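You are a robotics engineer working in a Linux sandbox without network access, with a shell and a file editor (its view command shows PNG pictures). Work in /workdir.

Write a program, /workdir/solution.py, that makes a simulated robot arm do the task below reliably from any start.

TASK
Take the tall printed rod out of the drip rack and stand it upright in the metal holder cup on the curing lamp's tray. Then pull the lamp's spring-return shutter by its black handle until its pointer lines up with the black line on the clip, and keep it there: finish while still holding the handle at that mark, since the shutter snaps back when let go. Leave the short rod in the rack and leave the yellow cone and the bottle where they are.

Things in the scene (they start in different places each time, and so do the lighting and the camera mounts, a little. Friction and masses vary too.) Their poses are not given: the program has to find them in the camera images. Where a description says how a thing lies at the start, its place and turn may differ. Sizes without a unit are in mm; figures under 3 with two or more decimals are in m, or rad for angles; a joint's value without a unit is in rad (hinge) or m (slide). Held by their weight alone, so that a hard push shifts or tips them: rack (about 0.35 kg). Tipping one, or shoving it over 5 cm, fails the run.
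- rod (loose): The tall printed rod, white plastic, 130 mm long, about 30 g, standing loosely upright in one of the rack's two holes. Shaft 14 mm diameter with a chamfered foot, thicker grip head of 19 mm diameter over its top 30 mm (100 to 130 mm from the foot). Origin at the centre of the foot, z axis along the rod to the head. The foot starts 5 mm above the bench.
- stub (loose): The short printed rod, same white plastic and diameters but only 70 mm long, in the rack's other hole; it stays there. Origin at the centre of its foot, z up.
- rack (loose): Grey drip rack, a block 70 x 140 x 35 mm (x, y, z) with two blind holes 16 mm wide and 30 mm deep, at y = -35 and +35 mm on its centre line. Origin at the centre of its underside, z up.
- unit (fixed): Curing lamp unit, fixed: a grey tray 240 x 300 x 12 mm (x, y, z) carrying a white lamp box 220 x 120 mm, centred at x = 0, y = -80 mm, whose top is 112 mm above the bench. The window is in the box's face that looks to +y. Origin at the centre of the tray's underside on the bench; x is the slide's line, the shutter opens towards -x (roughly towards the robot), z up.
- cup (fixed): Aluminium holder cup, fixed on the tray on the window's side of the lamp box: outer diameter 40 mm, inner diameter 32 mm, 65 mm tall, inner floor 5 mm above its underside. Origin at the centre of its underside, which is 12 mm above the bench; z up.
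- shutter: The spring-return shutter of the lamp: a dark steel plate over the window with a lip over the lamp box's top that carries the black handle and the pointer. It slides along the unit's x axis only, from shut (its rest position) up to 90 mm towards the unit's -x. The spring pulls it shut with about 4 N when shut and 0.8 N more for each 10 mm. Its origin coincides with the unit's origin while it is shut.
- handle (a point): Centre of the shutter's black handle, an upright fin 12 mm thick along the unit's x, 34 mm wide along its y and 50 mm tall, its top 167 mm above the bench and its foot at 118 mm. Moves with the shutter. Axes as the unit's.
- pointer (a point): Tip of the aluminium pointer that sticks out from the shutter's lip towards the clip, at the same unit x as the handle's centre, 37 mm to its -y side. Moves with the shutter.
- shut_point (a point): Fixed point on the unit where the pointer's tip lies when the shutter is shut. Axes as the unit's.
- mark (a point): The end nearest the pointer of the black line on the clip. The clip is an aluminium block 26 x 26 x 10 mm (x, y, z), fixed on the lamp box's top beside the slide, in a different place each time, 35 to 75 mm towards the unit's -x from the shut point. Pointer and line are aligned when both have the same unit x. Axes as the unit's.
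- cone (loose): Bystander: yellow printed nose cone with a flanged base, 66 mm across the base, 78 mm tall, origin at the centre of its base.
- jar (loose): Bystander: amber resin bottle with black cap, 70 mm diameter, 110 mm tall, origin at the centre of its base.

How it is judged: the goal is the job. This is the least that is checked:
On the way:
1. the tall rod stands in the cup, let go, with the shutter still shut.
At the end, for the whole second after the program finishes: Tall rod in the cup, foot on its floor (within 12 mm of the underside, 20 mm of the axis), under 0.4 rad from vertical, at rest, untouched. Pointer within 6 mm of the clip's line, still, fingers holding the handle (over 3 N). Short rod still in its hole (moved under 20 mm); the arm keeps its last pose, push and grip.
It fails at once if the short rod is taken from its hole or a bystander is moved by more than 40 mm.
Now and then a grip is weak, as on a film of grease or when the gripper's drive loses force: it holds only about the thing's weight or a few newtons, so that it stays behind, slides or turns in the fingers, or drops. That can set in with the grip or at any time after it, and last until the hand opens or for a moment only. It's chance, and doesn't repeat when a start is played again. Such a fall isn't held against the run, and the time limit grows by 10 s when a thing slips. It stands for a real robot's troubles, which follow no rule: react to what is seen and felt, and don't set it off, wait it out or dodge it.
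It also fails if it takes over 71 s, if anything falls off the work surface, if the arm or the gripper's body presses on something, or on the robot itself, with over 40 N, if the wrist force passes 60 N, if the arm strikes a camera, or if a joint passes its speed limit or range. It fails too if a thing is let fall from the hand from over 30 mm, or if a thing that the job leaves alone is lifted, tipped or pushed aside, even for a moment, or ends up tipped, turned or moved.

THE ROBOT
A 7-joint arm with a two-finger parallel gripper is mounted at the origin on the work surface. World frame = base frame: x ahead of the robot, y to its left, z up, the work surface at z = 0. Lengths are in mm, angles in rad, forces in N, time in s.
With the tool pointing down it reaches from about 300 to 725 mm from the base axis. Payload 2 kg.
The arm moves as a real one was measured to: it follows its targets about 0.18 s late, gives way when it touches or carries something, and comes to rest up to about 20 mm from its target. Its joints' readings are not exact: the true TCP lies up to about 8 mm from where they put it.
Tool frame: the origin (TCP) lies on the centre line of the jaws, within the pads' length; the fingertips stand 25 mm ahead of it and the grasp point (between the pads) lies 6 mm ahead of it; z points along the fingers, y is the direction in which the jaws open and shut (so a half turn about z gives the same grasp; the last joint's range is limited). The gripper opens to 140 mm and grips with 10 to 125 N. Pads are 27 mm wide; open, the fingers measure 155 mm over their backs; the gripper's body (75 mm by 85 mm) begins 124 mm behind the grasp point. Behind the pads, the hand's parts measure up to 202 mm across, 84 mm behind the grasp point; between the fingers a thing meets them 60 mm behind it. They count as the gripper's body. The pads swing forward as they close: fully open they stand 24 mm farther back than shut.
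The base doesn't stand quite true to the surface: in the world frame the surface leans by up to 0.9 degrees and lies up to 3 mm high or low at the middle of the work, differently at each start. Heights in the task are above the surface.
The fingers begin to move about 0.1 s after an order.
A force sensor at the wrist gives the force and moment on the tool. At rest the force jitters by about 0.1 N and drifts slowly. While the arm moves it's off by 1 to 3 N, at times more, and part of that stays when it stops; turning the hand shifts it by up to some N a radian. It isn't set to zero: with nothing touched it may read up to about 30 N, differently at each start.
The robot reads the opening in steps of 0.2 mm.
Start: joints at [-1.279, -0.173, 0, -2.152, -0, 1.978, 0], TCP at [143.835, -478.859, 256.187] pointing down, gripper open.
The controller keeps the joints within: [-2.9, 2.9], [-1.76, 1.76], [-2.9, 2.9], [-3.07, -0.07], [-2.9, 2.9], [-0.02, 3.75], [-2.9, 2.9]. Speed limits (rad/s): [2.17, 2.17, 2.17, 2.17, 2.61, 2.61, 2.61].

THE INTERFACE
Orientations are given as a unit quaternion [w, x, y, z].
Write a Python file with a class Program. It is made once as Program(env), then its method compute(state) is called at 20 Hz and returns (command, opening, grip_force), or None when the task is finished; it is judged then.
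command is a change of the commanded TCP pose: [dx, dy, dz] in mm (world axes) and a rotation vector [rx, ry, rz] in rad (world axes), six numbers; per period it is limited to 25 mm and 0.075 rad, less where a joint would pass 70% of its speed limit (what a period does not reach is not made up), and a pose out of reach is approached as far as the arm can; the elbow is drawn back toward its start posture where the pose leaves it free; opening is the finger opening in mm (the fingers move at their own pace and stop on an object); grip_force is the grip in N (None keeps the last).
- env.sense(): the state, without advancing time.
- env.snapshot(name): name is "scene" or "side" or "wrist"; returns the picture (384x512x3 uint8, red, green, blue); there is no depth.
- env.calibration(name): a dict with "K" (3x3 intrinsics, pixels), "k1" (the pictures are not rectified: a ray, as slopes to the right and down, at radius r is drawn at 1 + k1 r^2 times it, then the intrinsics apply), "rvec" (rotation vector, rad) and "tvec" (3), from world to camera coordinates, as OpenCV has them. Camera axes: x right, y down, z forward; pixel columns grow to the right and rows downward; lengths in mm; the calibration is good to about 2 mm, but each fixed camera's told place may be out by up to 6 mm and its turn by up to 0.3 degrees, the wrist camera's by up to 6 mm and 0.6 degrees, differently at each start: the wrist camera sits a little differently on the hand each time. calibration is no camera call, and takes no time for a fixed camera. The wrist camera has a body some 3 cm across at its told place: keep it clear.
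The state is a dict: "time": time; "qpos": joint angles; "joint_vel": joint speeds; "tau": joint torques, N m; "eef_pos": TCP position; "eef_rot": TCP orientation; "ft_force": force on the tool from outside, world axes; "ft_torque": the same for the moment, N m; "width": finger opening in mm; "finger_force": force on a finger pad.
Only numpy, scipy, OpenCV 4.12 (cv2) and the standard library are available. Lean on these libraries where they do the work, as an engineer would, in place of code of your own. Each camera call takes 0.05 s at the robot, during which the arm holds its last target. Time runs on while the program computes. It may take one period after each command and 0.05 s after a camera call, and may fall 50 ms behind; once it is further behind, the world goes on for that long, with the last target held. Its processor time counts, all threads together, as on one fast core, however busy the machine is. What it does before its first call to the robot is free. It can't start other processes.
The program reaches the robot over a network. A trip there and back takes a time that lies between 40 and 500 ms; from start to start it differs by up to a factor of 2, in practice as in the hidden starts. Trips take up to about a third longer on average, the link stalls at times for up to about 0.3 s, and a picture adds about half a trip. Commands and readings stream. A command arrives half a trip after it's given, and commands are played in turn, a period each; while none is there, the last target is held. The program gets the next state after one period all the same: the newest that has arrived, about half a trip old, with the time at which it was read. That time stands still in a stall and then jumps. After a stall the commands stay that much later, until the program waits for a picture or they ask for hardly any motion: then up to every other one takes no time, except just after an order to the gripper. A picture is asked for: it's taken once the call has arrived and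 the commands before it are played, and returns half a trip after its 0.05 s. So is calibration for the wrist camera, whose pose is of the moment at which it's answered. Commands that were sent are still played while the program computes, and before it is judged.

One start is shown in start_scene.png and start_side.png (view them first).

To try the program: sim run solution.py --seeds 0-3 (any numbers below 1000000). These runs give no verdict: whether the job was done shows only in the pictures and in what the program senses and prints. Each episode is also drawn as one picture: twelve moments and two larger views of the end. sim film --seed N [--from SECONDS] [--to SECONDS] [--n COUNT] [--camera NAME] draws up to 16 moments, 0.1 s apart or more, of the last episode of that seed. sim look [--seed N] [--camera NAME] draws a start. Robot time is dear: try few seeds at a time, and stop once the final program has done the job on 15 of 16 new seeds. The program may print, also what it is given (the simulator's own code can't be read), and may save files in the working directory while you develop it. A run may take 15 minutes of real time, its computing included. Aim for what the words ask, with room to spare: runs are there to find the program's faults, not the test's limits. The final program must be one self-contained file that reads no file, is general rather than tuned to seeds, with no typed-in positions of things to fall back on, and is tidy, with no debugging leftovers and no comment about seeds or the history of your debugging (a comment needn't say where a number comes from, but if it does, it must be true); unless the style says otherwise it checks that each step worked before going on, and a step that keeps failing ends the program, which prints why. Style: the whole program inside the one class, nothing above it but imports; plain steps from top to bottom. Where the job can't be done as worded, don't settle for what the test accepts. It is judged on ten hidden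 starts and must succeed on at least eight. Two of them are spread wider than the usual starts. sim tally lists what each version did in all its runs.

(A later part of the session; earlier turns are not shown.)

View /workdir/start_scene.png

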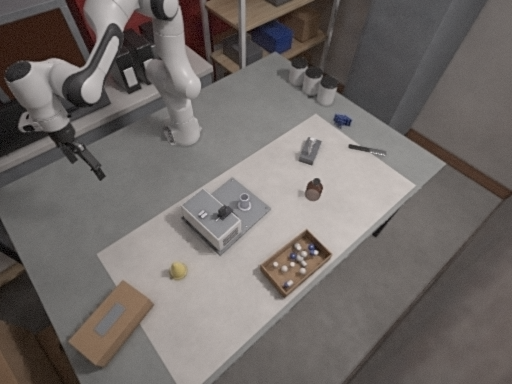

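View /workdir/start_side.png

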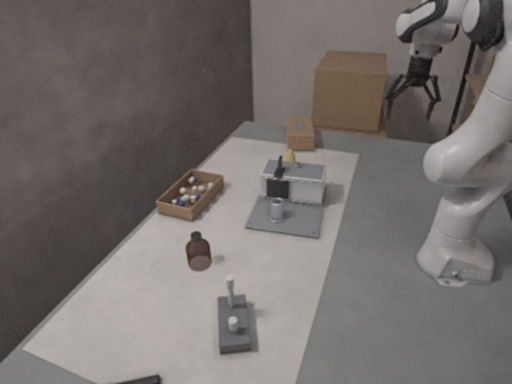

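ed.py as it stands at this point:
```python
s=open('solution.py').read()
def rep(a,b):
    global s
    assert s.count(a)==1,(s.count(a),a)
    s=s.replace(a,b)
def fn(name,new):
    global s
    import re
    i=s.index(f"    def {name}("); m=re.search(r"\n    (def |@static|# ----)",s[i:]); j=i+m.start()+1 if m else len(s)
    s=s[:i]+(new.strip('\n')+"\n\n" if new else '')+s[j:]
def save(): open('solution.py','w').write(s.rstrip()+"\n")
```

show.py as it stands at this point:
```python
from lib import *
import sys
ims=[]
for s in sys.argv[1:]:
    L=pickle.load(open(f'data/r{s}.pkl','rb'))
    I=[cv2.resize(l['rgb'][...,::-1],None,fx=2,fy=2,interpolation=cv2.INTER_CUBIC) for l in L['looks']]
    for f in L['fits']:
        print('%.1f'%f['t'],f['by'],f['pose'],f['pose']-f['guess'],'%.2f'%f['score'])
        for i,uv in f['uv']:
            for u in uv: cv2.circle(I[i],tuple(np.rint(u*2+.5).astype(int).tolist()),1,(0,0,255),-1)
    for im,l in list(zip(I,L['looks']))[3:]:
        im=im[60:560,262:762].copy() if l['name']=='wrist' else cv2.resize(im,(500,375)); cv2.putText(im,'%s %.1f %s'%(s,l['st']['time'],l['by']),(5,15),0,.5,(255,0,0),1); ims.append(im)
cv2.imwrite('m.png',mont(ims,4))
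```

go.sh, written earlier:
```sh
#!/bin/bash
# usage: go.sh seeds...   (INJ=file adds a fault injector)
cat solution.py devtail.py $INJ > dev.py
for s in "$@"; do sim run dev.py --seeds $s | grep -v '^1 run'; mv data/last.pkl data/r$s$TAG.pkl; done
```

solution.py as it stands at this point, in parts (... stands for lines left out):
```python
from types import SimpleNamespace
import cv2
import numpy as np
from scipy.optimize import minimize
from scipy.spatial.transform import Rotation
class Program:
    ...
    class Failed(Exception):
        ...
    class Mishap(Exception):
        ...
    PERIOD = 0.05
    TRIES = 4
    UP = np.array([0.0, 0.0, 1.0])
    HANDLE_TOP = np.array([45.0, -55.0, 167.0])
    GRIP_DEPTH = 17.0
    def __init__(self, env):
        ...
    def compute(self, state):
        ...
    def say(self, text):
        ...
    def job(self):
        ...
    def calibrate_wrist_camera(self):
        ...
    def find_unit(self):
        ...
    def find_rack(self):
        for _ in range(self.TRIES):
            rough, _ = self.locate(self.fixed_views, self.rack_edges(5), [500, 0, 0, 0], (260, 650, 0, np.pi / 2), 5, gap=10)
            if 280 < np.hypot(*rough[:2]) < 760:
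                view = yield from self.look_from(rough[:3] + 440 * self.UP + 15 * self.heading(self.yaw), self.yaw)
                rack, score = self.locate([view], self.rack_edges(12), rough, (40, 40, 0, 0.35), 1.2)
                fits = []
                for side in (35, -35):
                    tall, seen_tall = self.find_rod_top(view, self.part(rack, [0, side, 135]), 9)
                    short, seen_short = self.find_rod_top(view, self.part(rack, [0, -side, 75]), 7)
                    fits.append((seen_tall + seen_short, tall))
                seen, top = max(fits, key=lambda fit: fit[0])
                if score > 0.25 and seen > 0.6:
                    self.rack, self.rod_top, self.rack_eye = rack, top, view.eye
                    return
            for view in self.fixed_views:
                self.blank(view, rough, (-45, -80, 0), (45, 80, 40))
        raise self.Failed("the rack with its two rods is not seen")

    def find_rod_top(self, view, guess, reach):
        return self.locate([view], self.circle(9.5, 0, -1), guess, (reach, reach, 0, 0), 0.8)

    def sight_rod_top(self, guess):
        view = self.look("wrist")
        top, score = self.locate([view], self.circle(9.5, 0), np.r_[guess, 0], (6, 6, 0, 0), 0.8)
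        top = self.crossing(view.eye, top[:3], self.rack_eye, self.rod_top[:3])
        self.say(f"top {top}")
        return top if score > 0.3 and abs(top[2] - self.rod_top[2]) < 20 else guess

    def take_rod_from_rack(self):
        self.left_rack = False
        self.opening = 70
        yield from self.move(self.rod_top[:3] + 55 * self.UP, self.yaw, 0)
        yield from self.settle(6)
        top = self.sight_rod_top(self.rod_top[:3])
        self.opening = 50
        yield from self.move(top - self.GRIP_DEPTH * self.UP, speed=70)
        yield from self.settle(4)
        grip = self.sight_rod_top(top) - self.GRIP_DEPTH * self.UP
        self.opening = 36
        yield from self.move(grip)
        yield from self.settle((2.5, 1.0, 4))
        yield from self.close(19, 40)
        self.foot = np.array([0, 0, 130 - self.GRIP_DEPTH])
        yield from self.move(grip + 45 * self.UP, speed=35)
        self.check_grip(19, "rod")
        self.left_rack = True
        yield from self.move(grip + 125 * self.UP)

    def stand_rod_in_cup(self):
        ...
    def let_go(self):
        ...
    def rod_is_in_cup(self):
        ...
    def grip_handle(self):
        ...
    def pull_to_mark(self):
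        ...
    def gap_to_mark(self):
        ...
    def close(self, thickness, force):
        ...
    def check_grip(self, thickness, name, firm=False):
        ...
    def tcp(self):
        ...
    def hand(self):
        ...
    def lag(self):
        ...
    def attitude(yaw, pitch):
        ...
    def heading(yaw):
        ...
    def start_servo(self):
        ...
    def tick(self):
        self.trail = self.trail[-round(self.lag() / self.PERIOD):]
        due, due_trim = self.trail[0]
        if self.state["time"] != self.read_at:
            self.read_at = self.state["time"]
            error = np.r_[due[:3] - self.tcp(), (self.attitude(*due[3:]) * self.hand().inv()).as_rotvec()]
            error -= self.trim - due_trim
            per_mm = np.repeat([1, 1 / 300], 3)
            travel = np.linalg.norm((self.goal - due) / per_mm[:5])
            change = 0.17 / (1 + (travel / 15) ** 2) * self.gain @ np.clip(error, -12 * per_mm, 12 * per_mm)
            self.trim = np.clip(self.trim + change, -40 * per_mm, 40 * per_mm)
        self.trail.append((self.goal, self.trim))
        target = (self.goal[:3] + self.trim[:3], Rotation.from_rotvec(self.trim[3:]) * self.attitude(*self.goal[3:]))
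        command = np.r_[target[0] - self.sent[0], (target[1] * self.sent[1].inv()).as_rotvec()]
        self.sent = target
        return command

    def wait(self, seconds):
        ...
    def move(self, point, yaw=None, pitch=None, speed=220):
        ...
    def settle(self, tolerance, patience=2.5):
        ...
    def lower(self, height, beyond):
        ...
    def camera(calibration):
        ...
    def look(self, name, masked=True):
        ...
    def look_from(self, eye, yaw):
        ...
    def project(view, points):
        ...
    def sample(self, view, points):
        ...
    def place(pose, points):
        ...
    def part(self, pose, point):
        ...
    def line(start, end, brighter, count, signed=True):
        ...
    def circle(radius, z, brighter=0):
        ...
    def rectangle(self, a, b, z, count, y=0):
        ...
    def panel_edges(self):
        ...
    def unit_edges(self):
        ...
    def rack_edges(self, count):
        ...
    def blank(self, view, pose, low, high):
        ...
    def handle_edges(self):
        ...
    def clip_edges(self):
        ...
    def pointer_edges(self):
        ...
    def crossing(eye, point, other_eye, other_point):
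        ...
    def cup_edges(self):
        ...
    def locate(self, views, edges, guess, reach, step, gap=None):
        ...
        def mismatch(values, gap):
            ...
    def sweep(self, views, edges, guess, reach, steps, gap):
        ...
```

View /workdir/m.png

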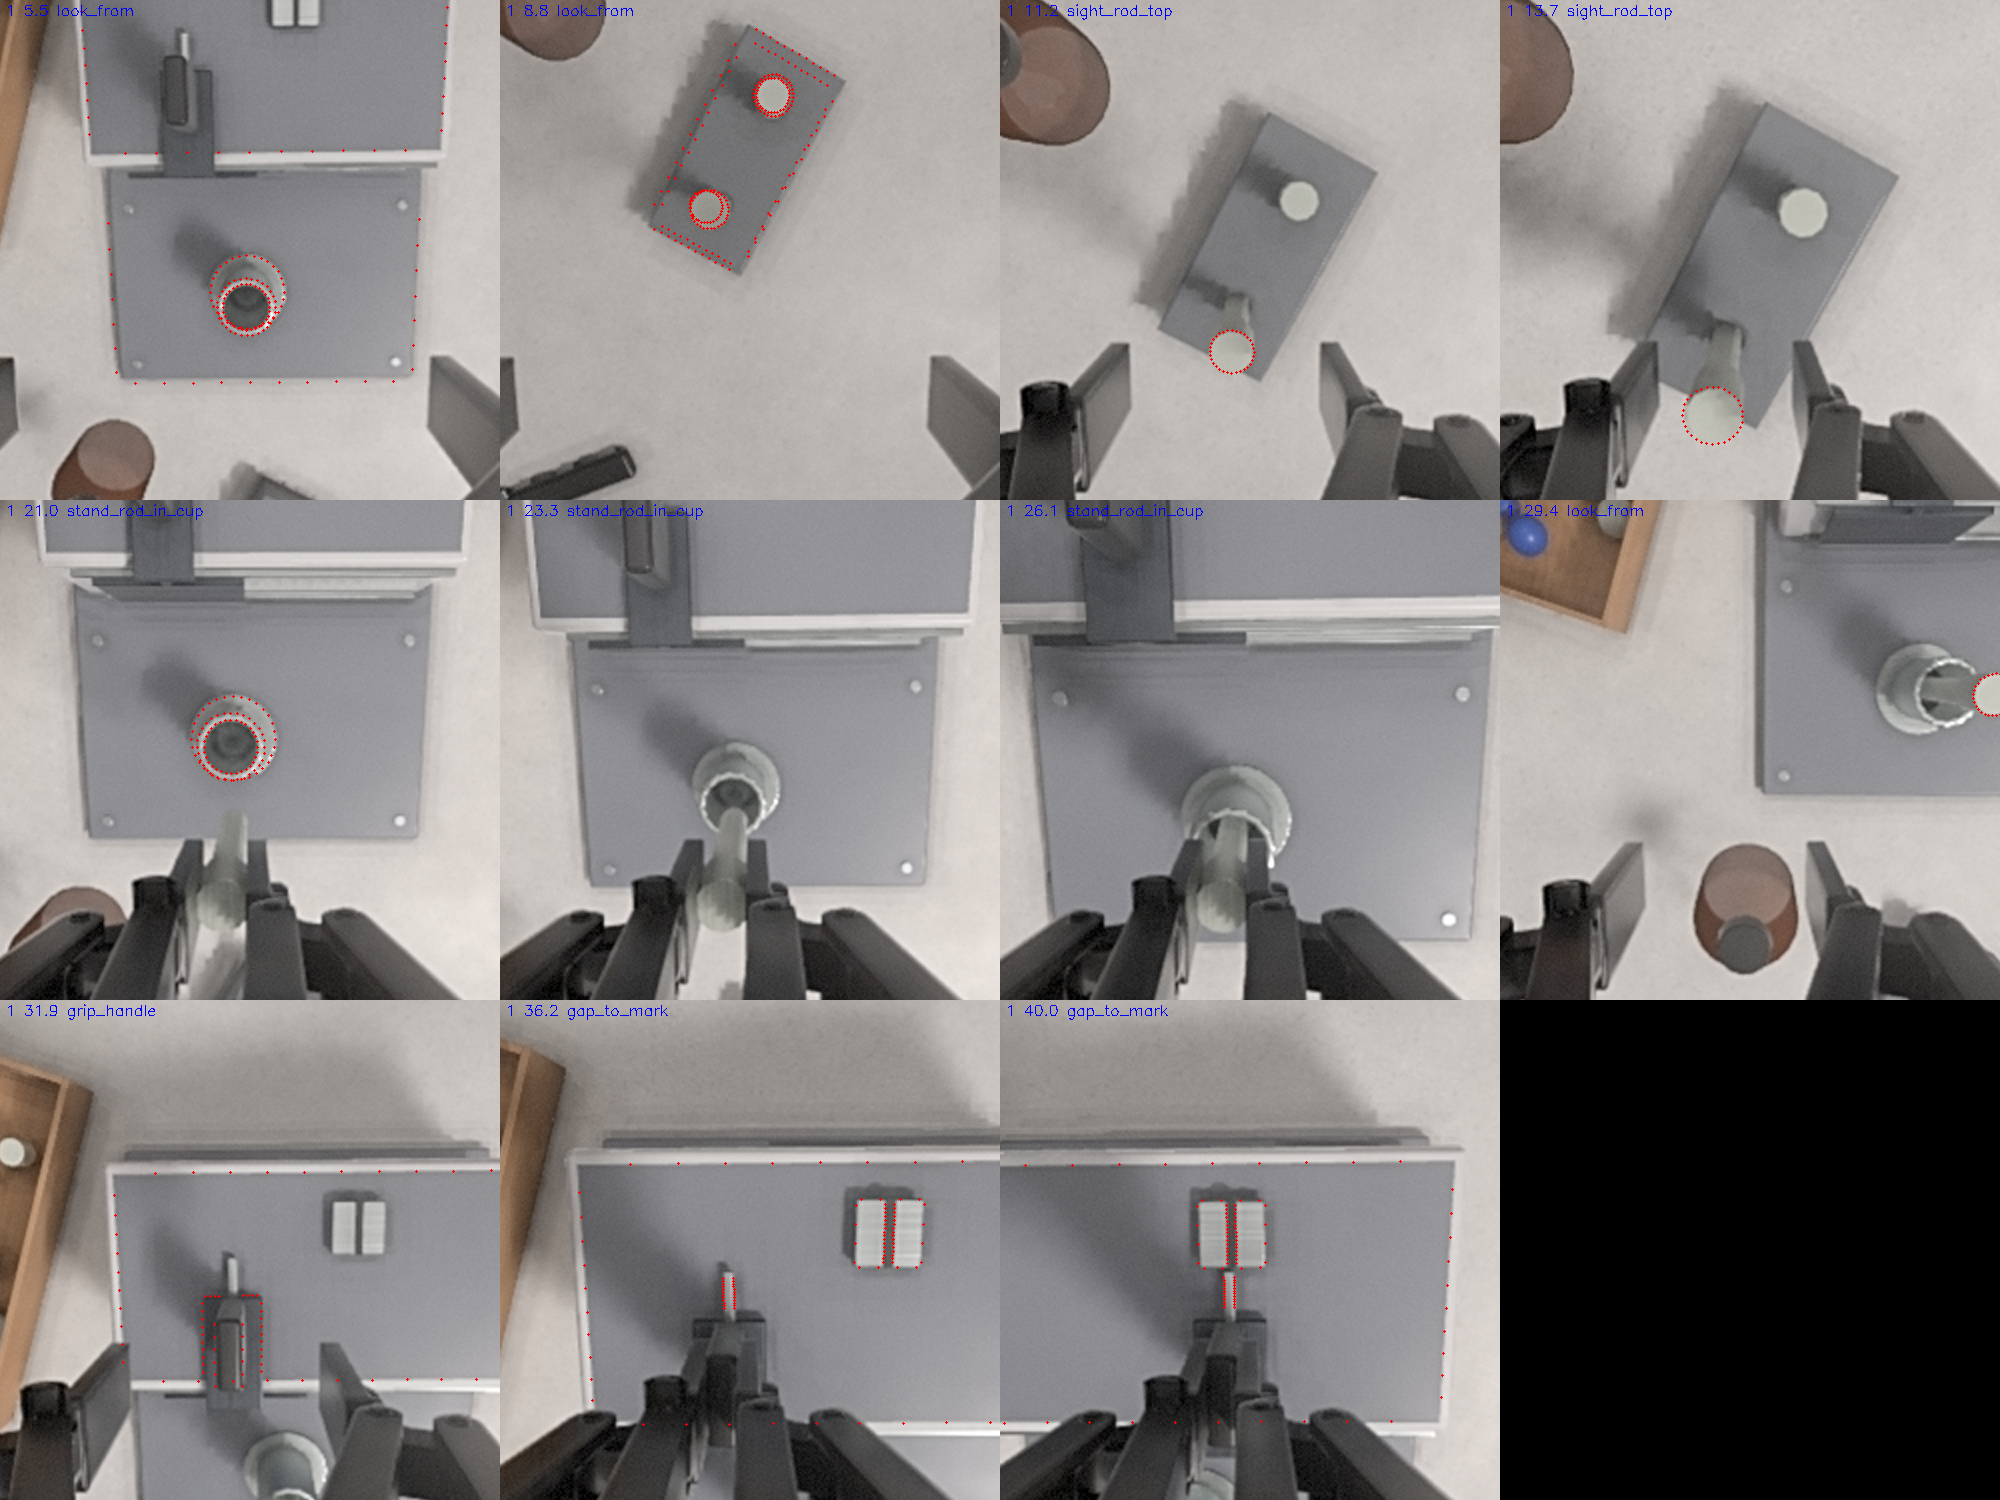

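```bash
cd /workdir; python3 - <<'E'
from ed import *
rep("rough[:3] + 440 * self.UP","rough[:3] + 415 * self.UP")
rep("(travel / 15)","(travel / 25)")
fn("sight_rod_top",'''
    def sight_rod_top(self, guess):
        view = self.look("wrist")
        top, score = self.locate([view], self.circle(9.5, 0), np.r_[guess, 0], (6, 6, 0, 0), 0.8)
        return view.eye, top[:3] if score > 0.3 else guess
''')
rep("self.rod_top[:3] + 55 * self.UP","self.rod_top[:3] + 80 * self.UP")
rep('''        top = self.sight_rod_top(self.rod_top[:3])
''','''        top = self.crossing(*self.sight_rod_top(self.rod_top[:3]), self.rack_eye, self.rod_top[:3])
        self.say(f"top {top}")
''')
rep("grip = self.sight_rod_top(top) -","grip = self.sight_rod_top(top)[1] -")
rep("yield from self.settle(4)","yield from self.settle(7)")
save()
E
./go.sh 2 3 12 16; python3 show.py 12 16; cp m.png m2.png;  python3 show.py 2 3
```

View /workdir/m.png

View /workdir/m2.png

```text
seed 2: ran (42.7 s, 0.66 s of it while the program computed)
  peaks (forces smoothed over 0.04 s; joint_speed as a share of its limit): {'wrist_N': 8.55, 'joint_speed': 0.34}
  printed:
    11.5 s: top [496.73 412.6  140.88]
    28.1 s: touched True -2.3
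    38.1 s: gap -50.3
    41.3 s: gap -1.0
    41.3 s: done: the pointer is 1.0 mm from the line
seed 2 drawn, picture: /workdir/pics/film_30_2.png
seed 3: ran (43.78 s, 0.66 s of it while the program computed)
  peaks (forces smoothed over 0.04 s; joint_speed as a share of its limit): {'wrist_N': 10.67, 'joint_speed': 0.4}
  printed:
    10.4 s: top [532.93 308.27 133.29]
    24.4 s: touched True -3.0
    34.0 s: gap -67.2
    37.4 s: gap -5.1
    38.9 s: gap 3.8
    42.4 s: gap 0.5
    42.4 s: done: the pointer is 0.5 mm from the line
seed 3 drawn, picture: /workdir/pics/film_31_3.png
seed 12: ran (68.61 s, 0.6 s of it while the program computed)
  peaks (forces smoothed over 0.04 s; joint_speed as a share of its limit): {'wrist_N': 4.84, 'joint_speed': 0.67}
  printed:
    9.6 s: top [404.88 153.75 131.61]
    23.6 s: touched True -6.0
    37.8 s: the thing is not between the fingers
    47.0 s: the thing is not between the fingers
    56.4 s: the thing is not between the fingers
    65.7 s: the thing is not between the fingers
    67.2 s: stopped: the shutter could not be held at the mark
seed 12 drawn, picture: /workdir/pics/film_32_12.png
seed 16: ran (19.22 s, 1.2 s of it while the program computed)
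  peaks (forces smoothed over 0.04 s; joint_speed as a share of its limit): {'wrist_N': 0.96, 'joint_speed': 0.51}
  printed:
    17.6 s: stopped: the rack with its two rods is not seen
seed 16 drawn, picture: /workdir/pics/film_33_16.png
0.2 calibrate_wrist_camera [-2.66  0.76 -3.19  0.  ] [-2.66  0.76 -3.19  0.  ] 0.77
0.6 find_unit [648.38   3.81   0.    -0.15] [148.38   3.81   0.    -0.15] 0.27
5.3 find_unit [651.99  -1.59   7.13  -0.17] [ 3.61 -5.4   7.13 -0.03] 0.54
5.3 find_unit [708.26  84.17  19.13  -0.17] [44.12 16.82  0.    0.  ] 0.74
5.3 find_rack [418.74 197.65   0.     0.34] [-81.26 197.65   0.     0.34] 0.43
7.8 find_rack [405.04 187.37   0.     0.08] [-13.7  -10.28   0.    -0.25] 0.54
7.8 find_rod_top [405.59 220.89 135.     0.08] [ 3.49 -1.36  0.    0.  ] 0.39
7.8 find_rod_top [406.37 152.02  75.     0.08] [-1.61 -0.47  0.    0.  ] 0.21
7.8 find_rod_top [405.03 154.46 135.     0.08] [-2.95  1.97  0.    0.  ] 0.63
7.8 find_rod_top [401.21 223.04  75.     0.08] [-0.89  0.8   0.    0.  ] 0.63
9.6 sight_rod_top [404.63 153.02 135.     0.  ] [-0.4  -1.43  0.    0.  ] 0.68
11.7 sight_rod_top [403.24 158.1  131.61   0.  ] [-1.64  4.34  0.    0.  ] 0.70
17.8 stand_rod_in_cup [708.2   88.04  19.13  -0.17] [-0.06  3.87  0.    0.  ] 0.67
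28.9 find_rod_top [708.47  82.87 152.13  -0.17] [ 0.27 -5.17  0.    0.  ] 0.39
33.1 grip_handle [648.8    1.88   5.35  -0.16] [-3.19  3.47 -1.77  0.02] 0.37
33.1 grip_handle [683.26 -59.6  172.35  -0.16] [-1.3  -0.06  0.    0.  ] 0.29
42.4 grip_handle [648.9    1.88   5.7   -0.16] [ 0.1  -0.01  0.35  0.  ] 0.38
42.4 grip_handle [683.22 -59.35 172.7   -0.16] [-1.44  0.18  0.    0.  ] 0.32
51.7 grip_handle [648.75   1.98   5.31  -0.16] [-0.15  0.1  -0.39  0.  ] 0.38
51.7 grip_handle [683.3  -59.25 172.31  -0.16] [-1.26  0.16  0.    0.  ] 0.30
61.0 grip_handle [648.92   1.91   5.68  -0.16] [ 0.17 -0.07  0.37 -0.  ] 0.38
61.0 grip_handle [683.12 -59.27 172.68  -0.16] [-1.54  0.24  0.    0.  ] 0.30
0.3 calibrate_wrist_camera [ 2.57  0.78 -1.95  0.  ] [ 2.57  0.78 -1.95  0.  ] 0.76
0.8 find_unit [ 609.27 -217.02    0.     -0.1 ] [ 109.27 -217.02    0.     -0.1 ] 0.40
5.3 find_unit [ 604.35 -231.09    8.75   -0.08] [ -4.92 -14.07   8.75   0.02] 0.52
5.3 find_unit [ 585.55 -136.56   20.75   -0.08] [-24.37  24.75   0.     0.  ] 0.69
5.3 find_rack [341.95 352.67   0.     0.76] [-158.05  352.67    0.      0.76] 0.57
9.9 find_rack [358.91 358.03   0.     0.71] [16.96  5.37  0.   -0.05] 0.17
9.9 find_rod_top [344.82 381.4  135.     0.71] [ 8.74 -3.17  0.    0.  ] 0.12
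9.9 find_rod_top [375.88 327.61  75.     0.71] [-5.86 -3.9   0.    0.  ] 0.08
9.9 find_rod_top [369.05 332.46 135.     0.71] [-12.69   0.95   0.     0.  ] 0.13
9.9 find_rod_top [342.29 388.08  75.     0.71] [6.21 3.52 0.   0.  ] 0.10
9.9 find_rack [680.8  125.36   0.     0.41] [180.8  125.36   0.     0.41] 0.33
13.6 find_rack [679.08 136.83   0.     0.58] [-1.73 11.46  0.    0.17] 0.17
13.6 find_rod_top [655.7  156.13 135.     0.58] [-4.22 -9.99  0.    0.  ] 0.07
13.6 find_rod_top [701.6  106.9   75.     0.58] [ 3.37 -0.64  0.    0.  ] 0.01
13.6 find_rod_top [702.54 100.15 135.     0.58] [ 4.31 -7.38  0.    0.  ] 0.02
13.6 find_rod_top [656.79 170.9   75.     0.58] [-3.14  4.78  0.    0.  ] 0.02
13.6 find_rack [ 244.41 -242.18    0.     -1.35] [-255.59 -242.18    0.     -1.35] 0.23
17.6 find_rack [ 232.32 -277.88    0.     -1.56] [-12.09 -35.7    0.    -0.21] 0.14
17.6 find_rod_top [ 275.52 -270.97  135.     -1.56] [8.2  6.39 0.   0.  ] 0.03
17.6 find_rod_top [ 195.66 -273.59   75.     -1.56] [-1.66  4.81  0.    0.  ] 0.02
17.6 find_rod_top [ 189.81 -280.1   135.     -1.56] [-7.51 -1.7   0.    0.  ] 0.02
17.6 find_rod_top [ 272.8  -275.24   75.     -1.56] [5.48 2.12 0.   0.  ] 0.01
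17.6 find_rack [ 578.37 -570.94    0.     -1.35] [  78.37 -570.94    0.     -1.35] 0.23
0.3 calibrate_wrist_camera [ 3.23 -1.15  1.5   0.01] [ 3.23 -1.15  1.5   0.01] 0.75
0.8 find_unit [ 596.25 -152.02    0.     -0.21] [  96.25 -152.02    0.     -0.21] 0.40
5.2 find_unit [ 594.35 -167.37    3.07   -0.21] [ -1.9  -15.35   3.07   0.  ] 0.53
5.2 find_unit [604.72 -77.    15.07  -0.21] [-4.   21.86  0.    0.  ] 0.76
5.2 find_rack [496.47 389.87   0.     0.15] [ -3.53 389.87   0.     0.15] 0.63
9.5 find_rack [497.77 377.53   0.     0.17] [  1.3  -12.33   0.     0.02] 0.28
9.5 find_rod_top [496.62 412.79 135.     0.17] [4.91 0.79 0.   0.  ] 0.65
9.5 find_rod_top [510.6  342.5   75.     0.17] [ 6.77 -0.56  0.    0.  ] 0.59
9.5 find_rod_top [510.34 353.35 135.     0.17] [ 6.51 10.28  0.    0.  ] 0.30
9.5 find_rod_top [494.92 411.33  75.     0.17] [ 3.21 -0.67  0.    0.  ] 0.31
11.5 sight_rod_top [497.12 414.04 135.     0.  ] [0.5  1.24 0.   0.  ] 0.71
13.5 sight_rod_top [495.3  414.37 140.88   0.  ] [-1.43  1.77  0.    0.  ] 0.64
21.8 stand_rod_in_cup [607.04 -73.92  15.07  -0.21] [2.32 3.08 0.   0.  ] 0.65
31.6 find_rod_top [611.34 -75.97 148.07  -0.21] [ 4.3  -2.05  0.    0.  ] 0.51
34.4 grip_handle [ 592.97 -164.5     1.33   -0.21] [-1.39  2.87 -1.73  0.  ] 0.41
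34.4 grip_handle [ 625.71 -227.21  168.33   -0.21] [-0.05  0.33  0.    0.  ] 0.64
38.1 gap_to_mark [ 593.63 -163.      1.28   -0.2 ] [ 0.67  1.5  -0.05  0.01] 0.32
38.1 gap_to_mark [ 567.01 -266.79  123.28   -0.2 ] [ 4.49 -0.92  0.    0.  ] 0.77
38.1 gap_to_mark [ 619.26 -262.09  122.28   -0.2 ] [-0.54  0.11  0.    0.  ] 0.74
41.3 gap_to_mark [ 593.94 -162.1     0.45   -0.2 ] [ 0.98  2.4  -0.88  0.01] 0.32
41.3 gap_to_mark [ 566.93 -265.73  122.45   -0.2 ] [ 4.07 -0.76  0.    0.  ] 0.74
41.3 gap_to_mark [ 570.9  -251.29  121.45   -0.2 ] [-0.13  0.03  0.    0.  ] 0.73
0.2 calibrate_wrist_camera [-1.1   0.15 -2.03 -0.  ] [-1.1   0.15 -2.03 -0.  ] 0.77
0.6 find_unit [518.22 -65.65   0.     0.05] [ 18.22 -65.65   0.     0.05] 0.48
5.2 find_unit [520.44 -72.16   0.13   0.03] [ 2.22 -6.52  0.13 -0.01] 0.59
5.2 find_unit [546.62   6.86  12.13   0.03] [28.5   9.07  0.    0.  ] 0.77
5.2 find_rack [502.88 335.67   0.     0.68] [  2.88 335.67   0.     0.68] 0.63
8.5 find_rack [514.   334.06   0.     0.64] [11.12 -1.61  0.   -0.04] 0.43
8.5 find_rod_top [495.79 363.72 135.     0.64] [2.7  1.59 0.   0.  ] 0.25
8.5 find_rod_top [536.2  307.19  75.     0.64] [1.28 1.19 0.   0.  ] 0.31
8.5 find_rod_top [533.67 308.74 135.     0.64] [-1.24  2.74  0.    0.  ] 0.60
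8.5 find_rod_top [493.6  364.09  75.     0.64] [0.52 1.96 0.   0.  ] 0.60
10.4 sight_rod_top [532.91 307.88 135.     0.  ] [-0.77 -0.85  0.    0.  ] 0.76
12.4 sight_rod_top [530.16 311.66 133.29   0.  ] [-2.77  3.39  0.    0.  ] 0.67
18.4 stand_rod_in_cup [549.06   7.36  12.13   0.03] [2.44 0.5  0.   0.  ] 0.67
27.9 find_rod_top [550.66   4.35 145.13   0.03] [ 1.6  -3.01  0.    0.  ] 0.45
29.9 grip_handle [518.42 -70.39  -0.89   0.04] [-2.02  1.78 -1.01  0.01] 0.43
29.9 grip_handle [ 564.92 -124.17  166.11    0.04] [-0.78 -0.73  0.    0.  ] 0.50
34.0 gap_to_mark [519.18 -67.66  -1.16   0.04] [ 0.77  2.73 -0.27 -0.  ] 0.36
34.0 gap_to_mark [ 497.13 -175.88  120.84    0.04] [-16.52  -0.9    0.     0.  ] 0.76
34.0 gap_to_mark [ 563.64 -157.88  119.84    0.04] [-3.05 -0.13  0.    0.  ] 0.72
37.4 gap_to_mark [518.04 -66.7   -0.1    0.05] [-0.37  3.69  0.79  0.01] 0.34
37.4 gap_to_mark [ 496.09 -175.13  121.9     0.05] [-17.04  -1.08   0.     0.  ] 0.79
37.4 gap_to_mark [ 500.48 -159.64  120.9     0.05] [0.57 0.03 0.   0.  ] 0.71
38.9 gap_to_mark [518.17 -66.52  -0.16   0.05] [-0.25  3.86  0.73  0.  ] 0.35
38.9 gap_to_mark [ 495.92 -174.85  121.84    0.05] [-17.15  -0.99   0.     0.  ] 0.77
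38.9 gap_to_mark [ 491.42 -159.85  120.84    0.05] [-3.26 -0.15  0.    0.  ] 0.71
42.4 gap_to_mark [518.64 -66.54  -0.1    0.04] [0.23 3.85 0.79 0.  ] 0.34
42.4 gap_to_mark [ 496.21 -175.07  121.9     0.04] [-17.01  -1.19   0.     0.  ] 0.79
42.4 gap_to_mark [ 495.02 -159.63  120.9     0.04] [-3.1  -0.13  0.    0.  ] 0.72
```

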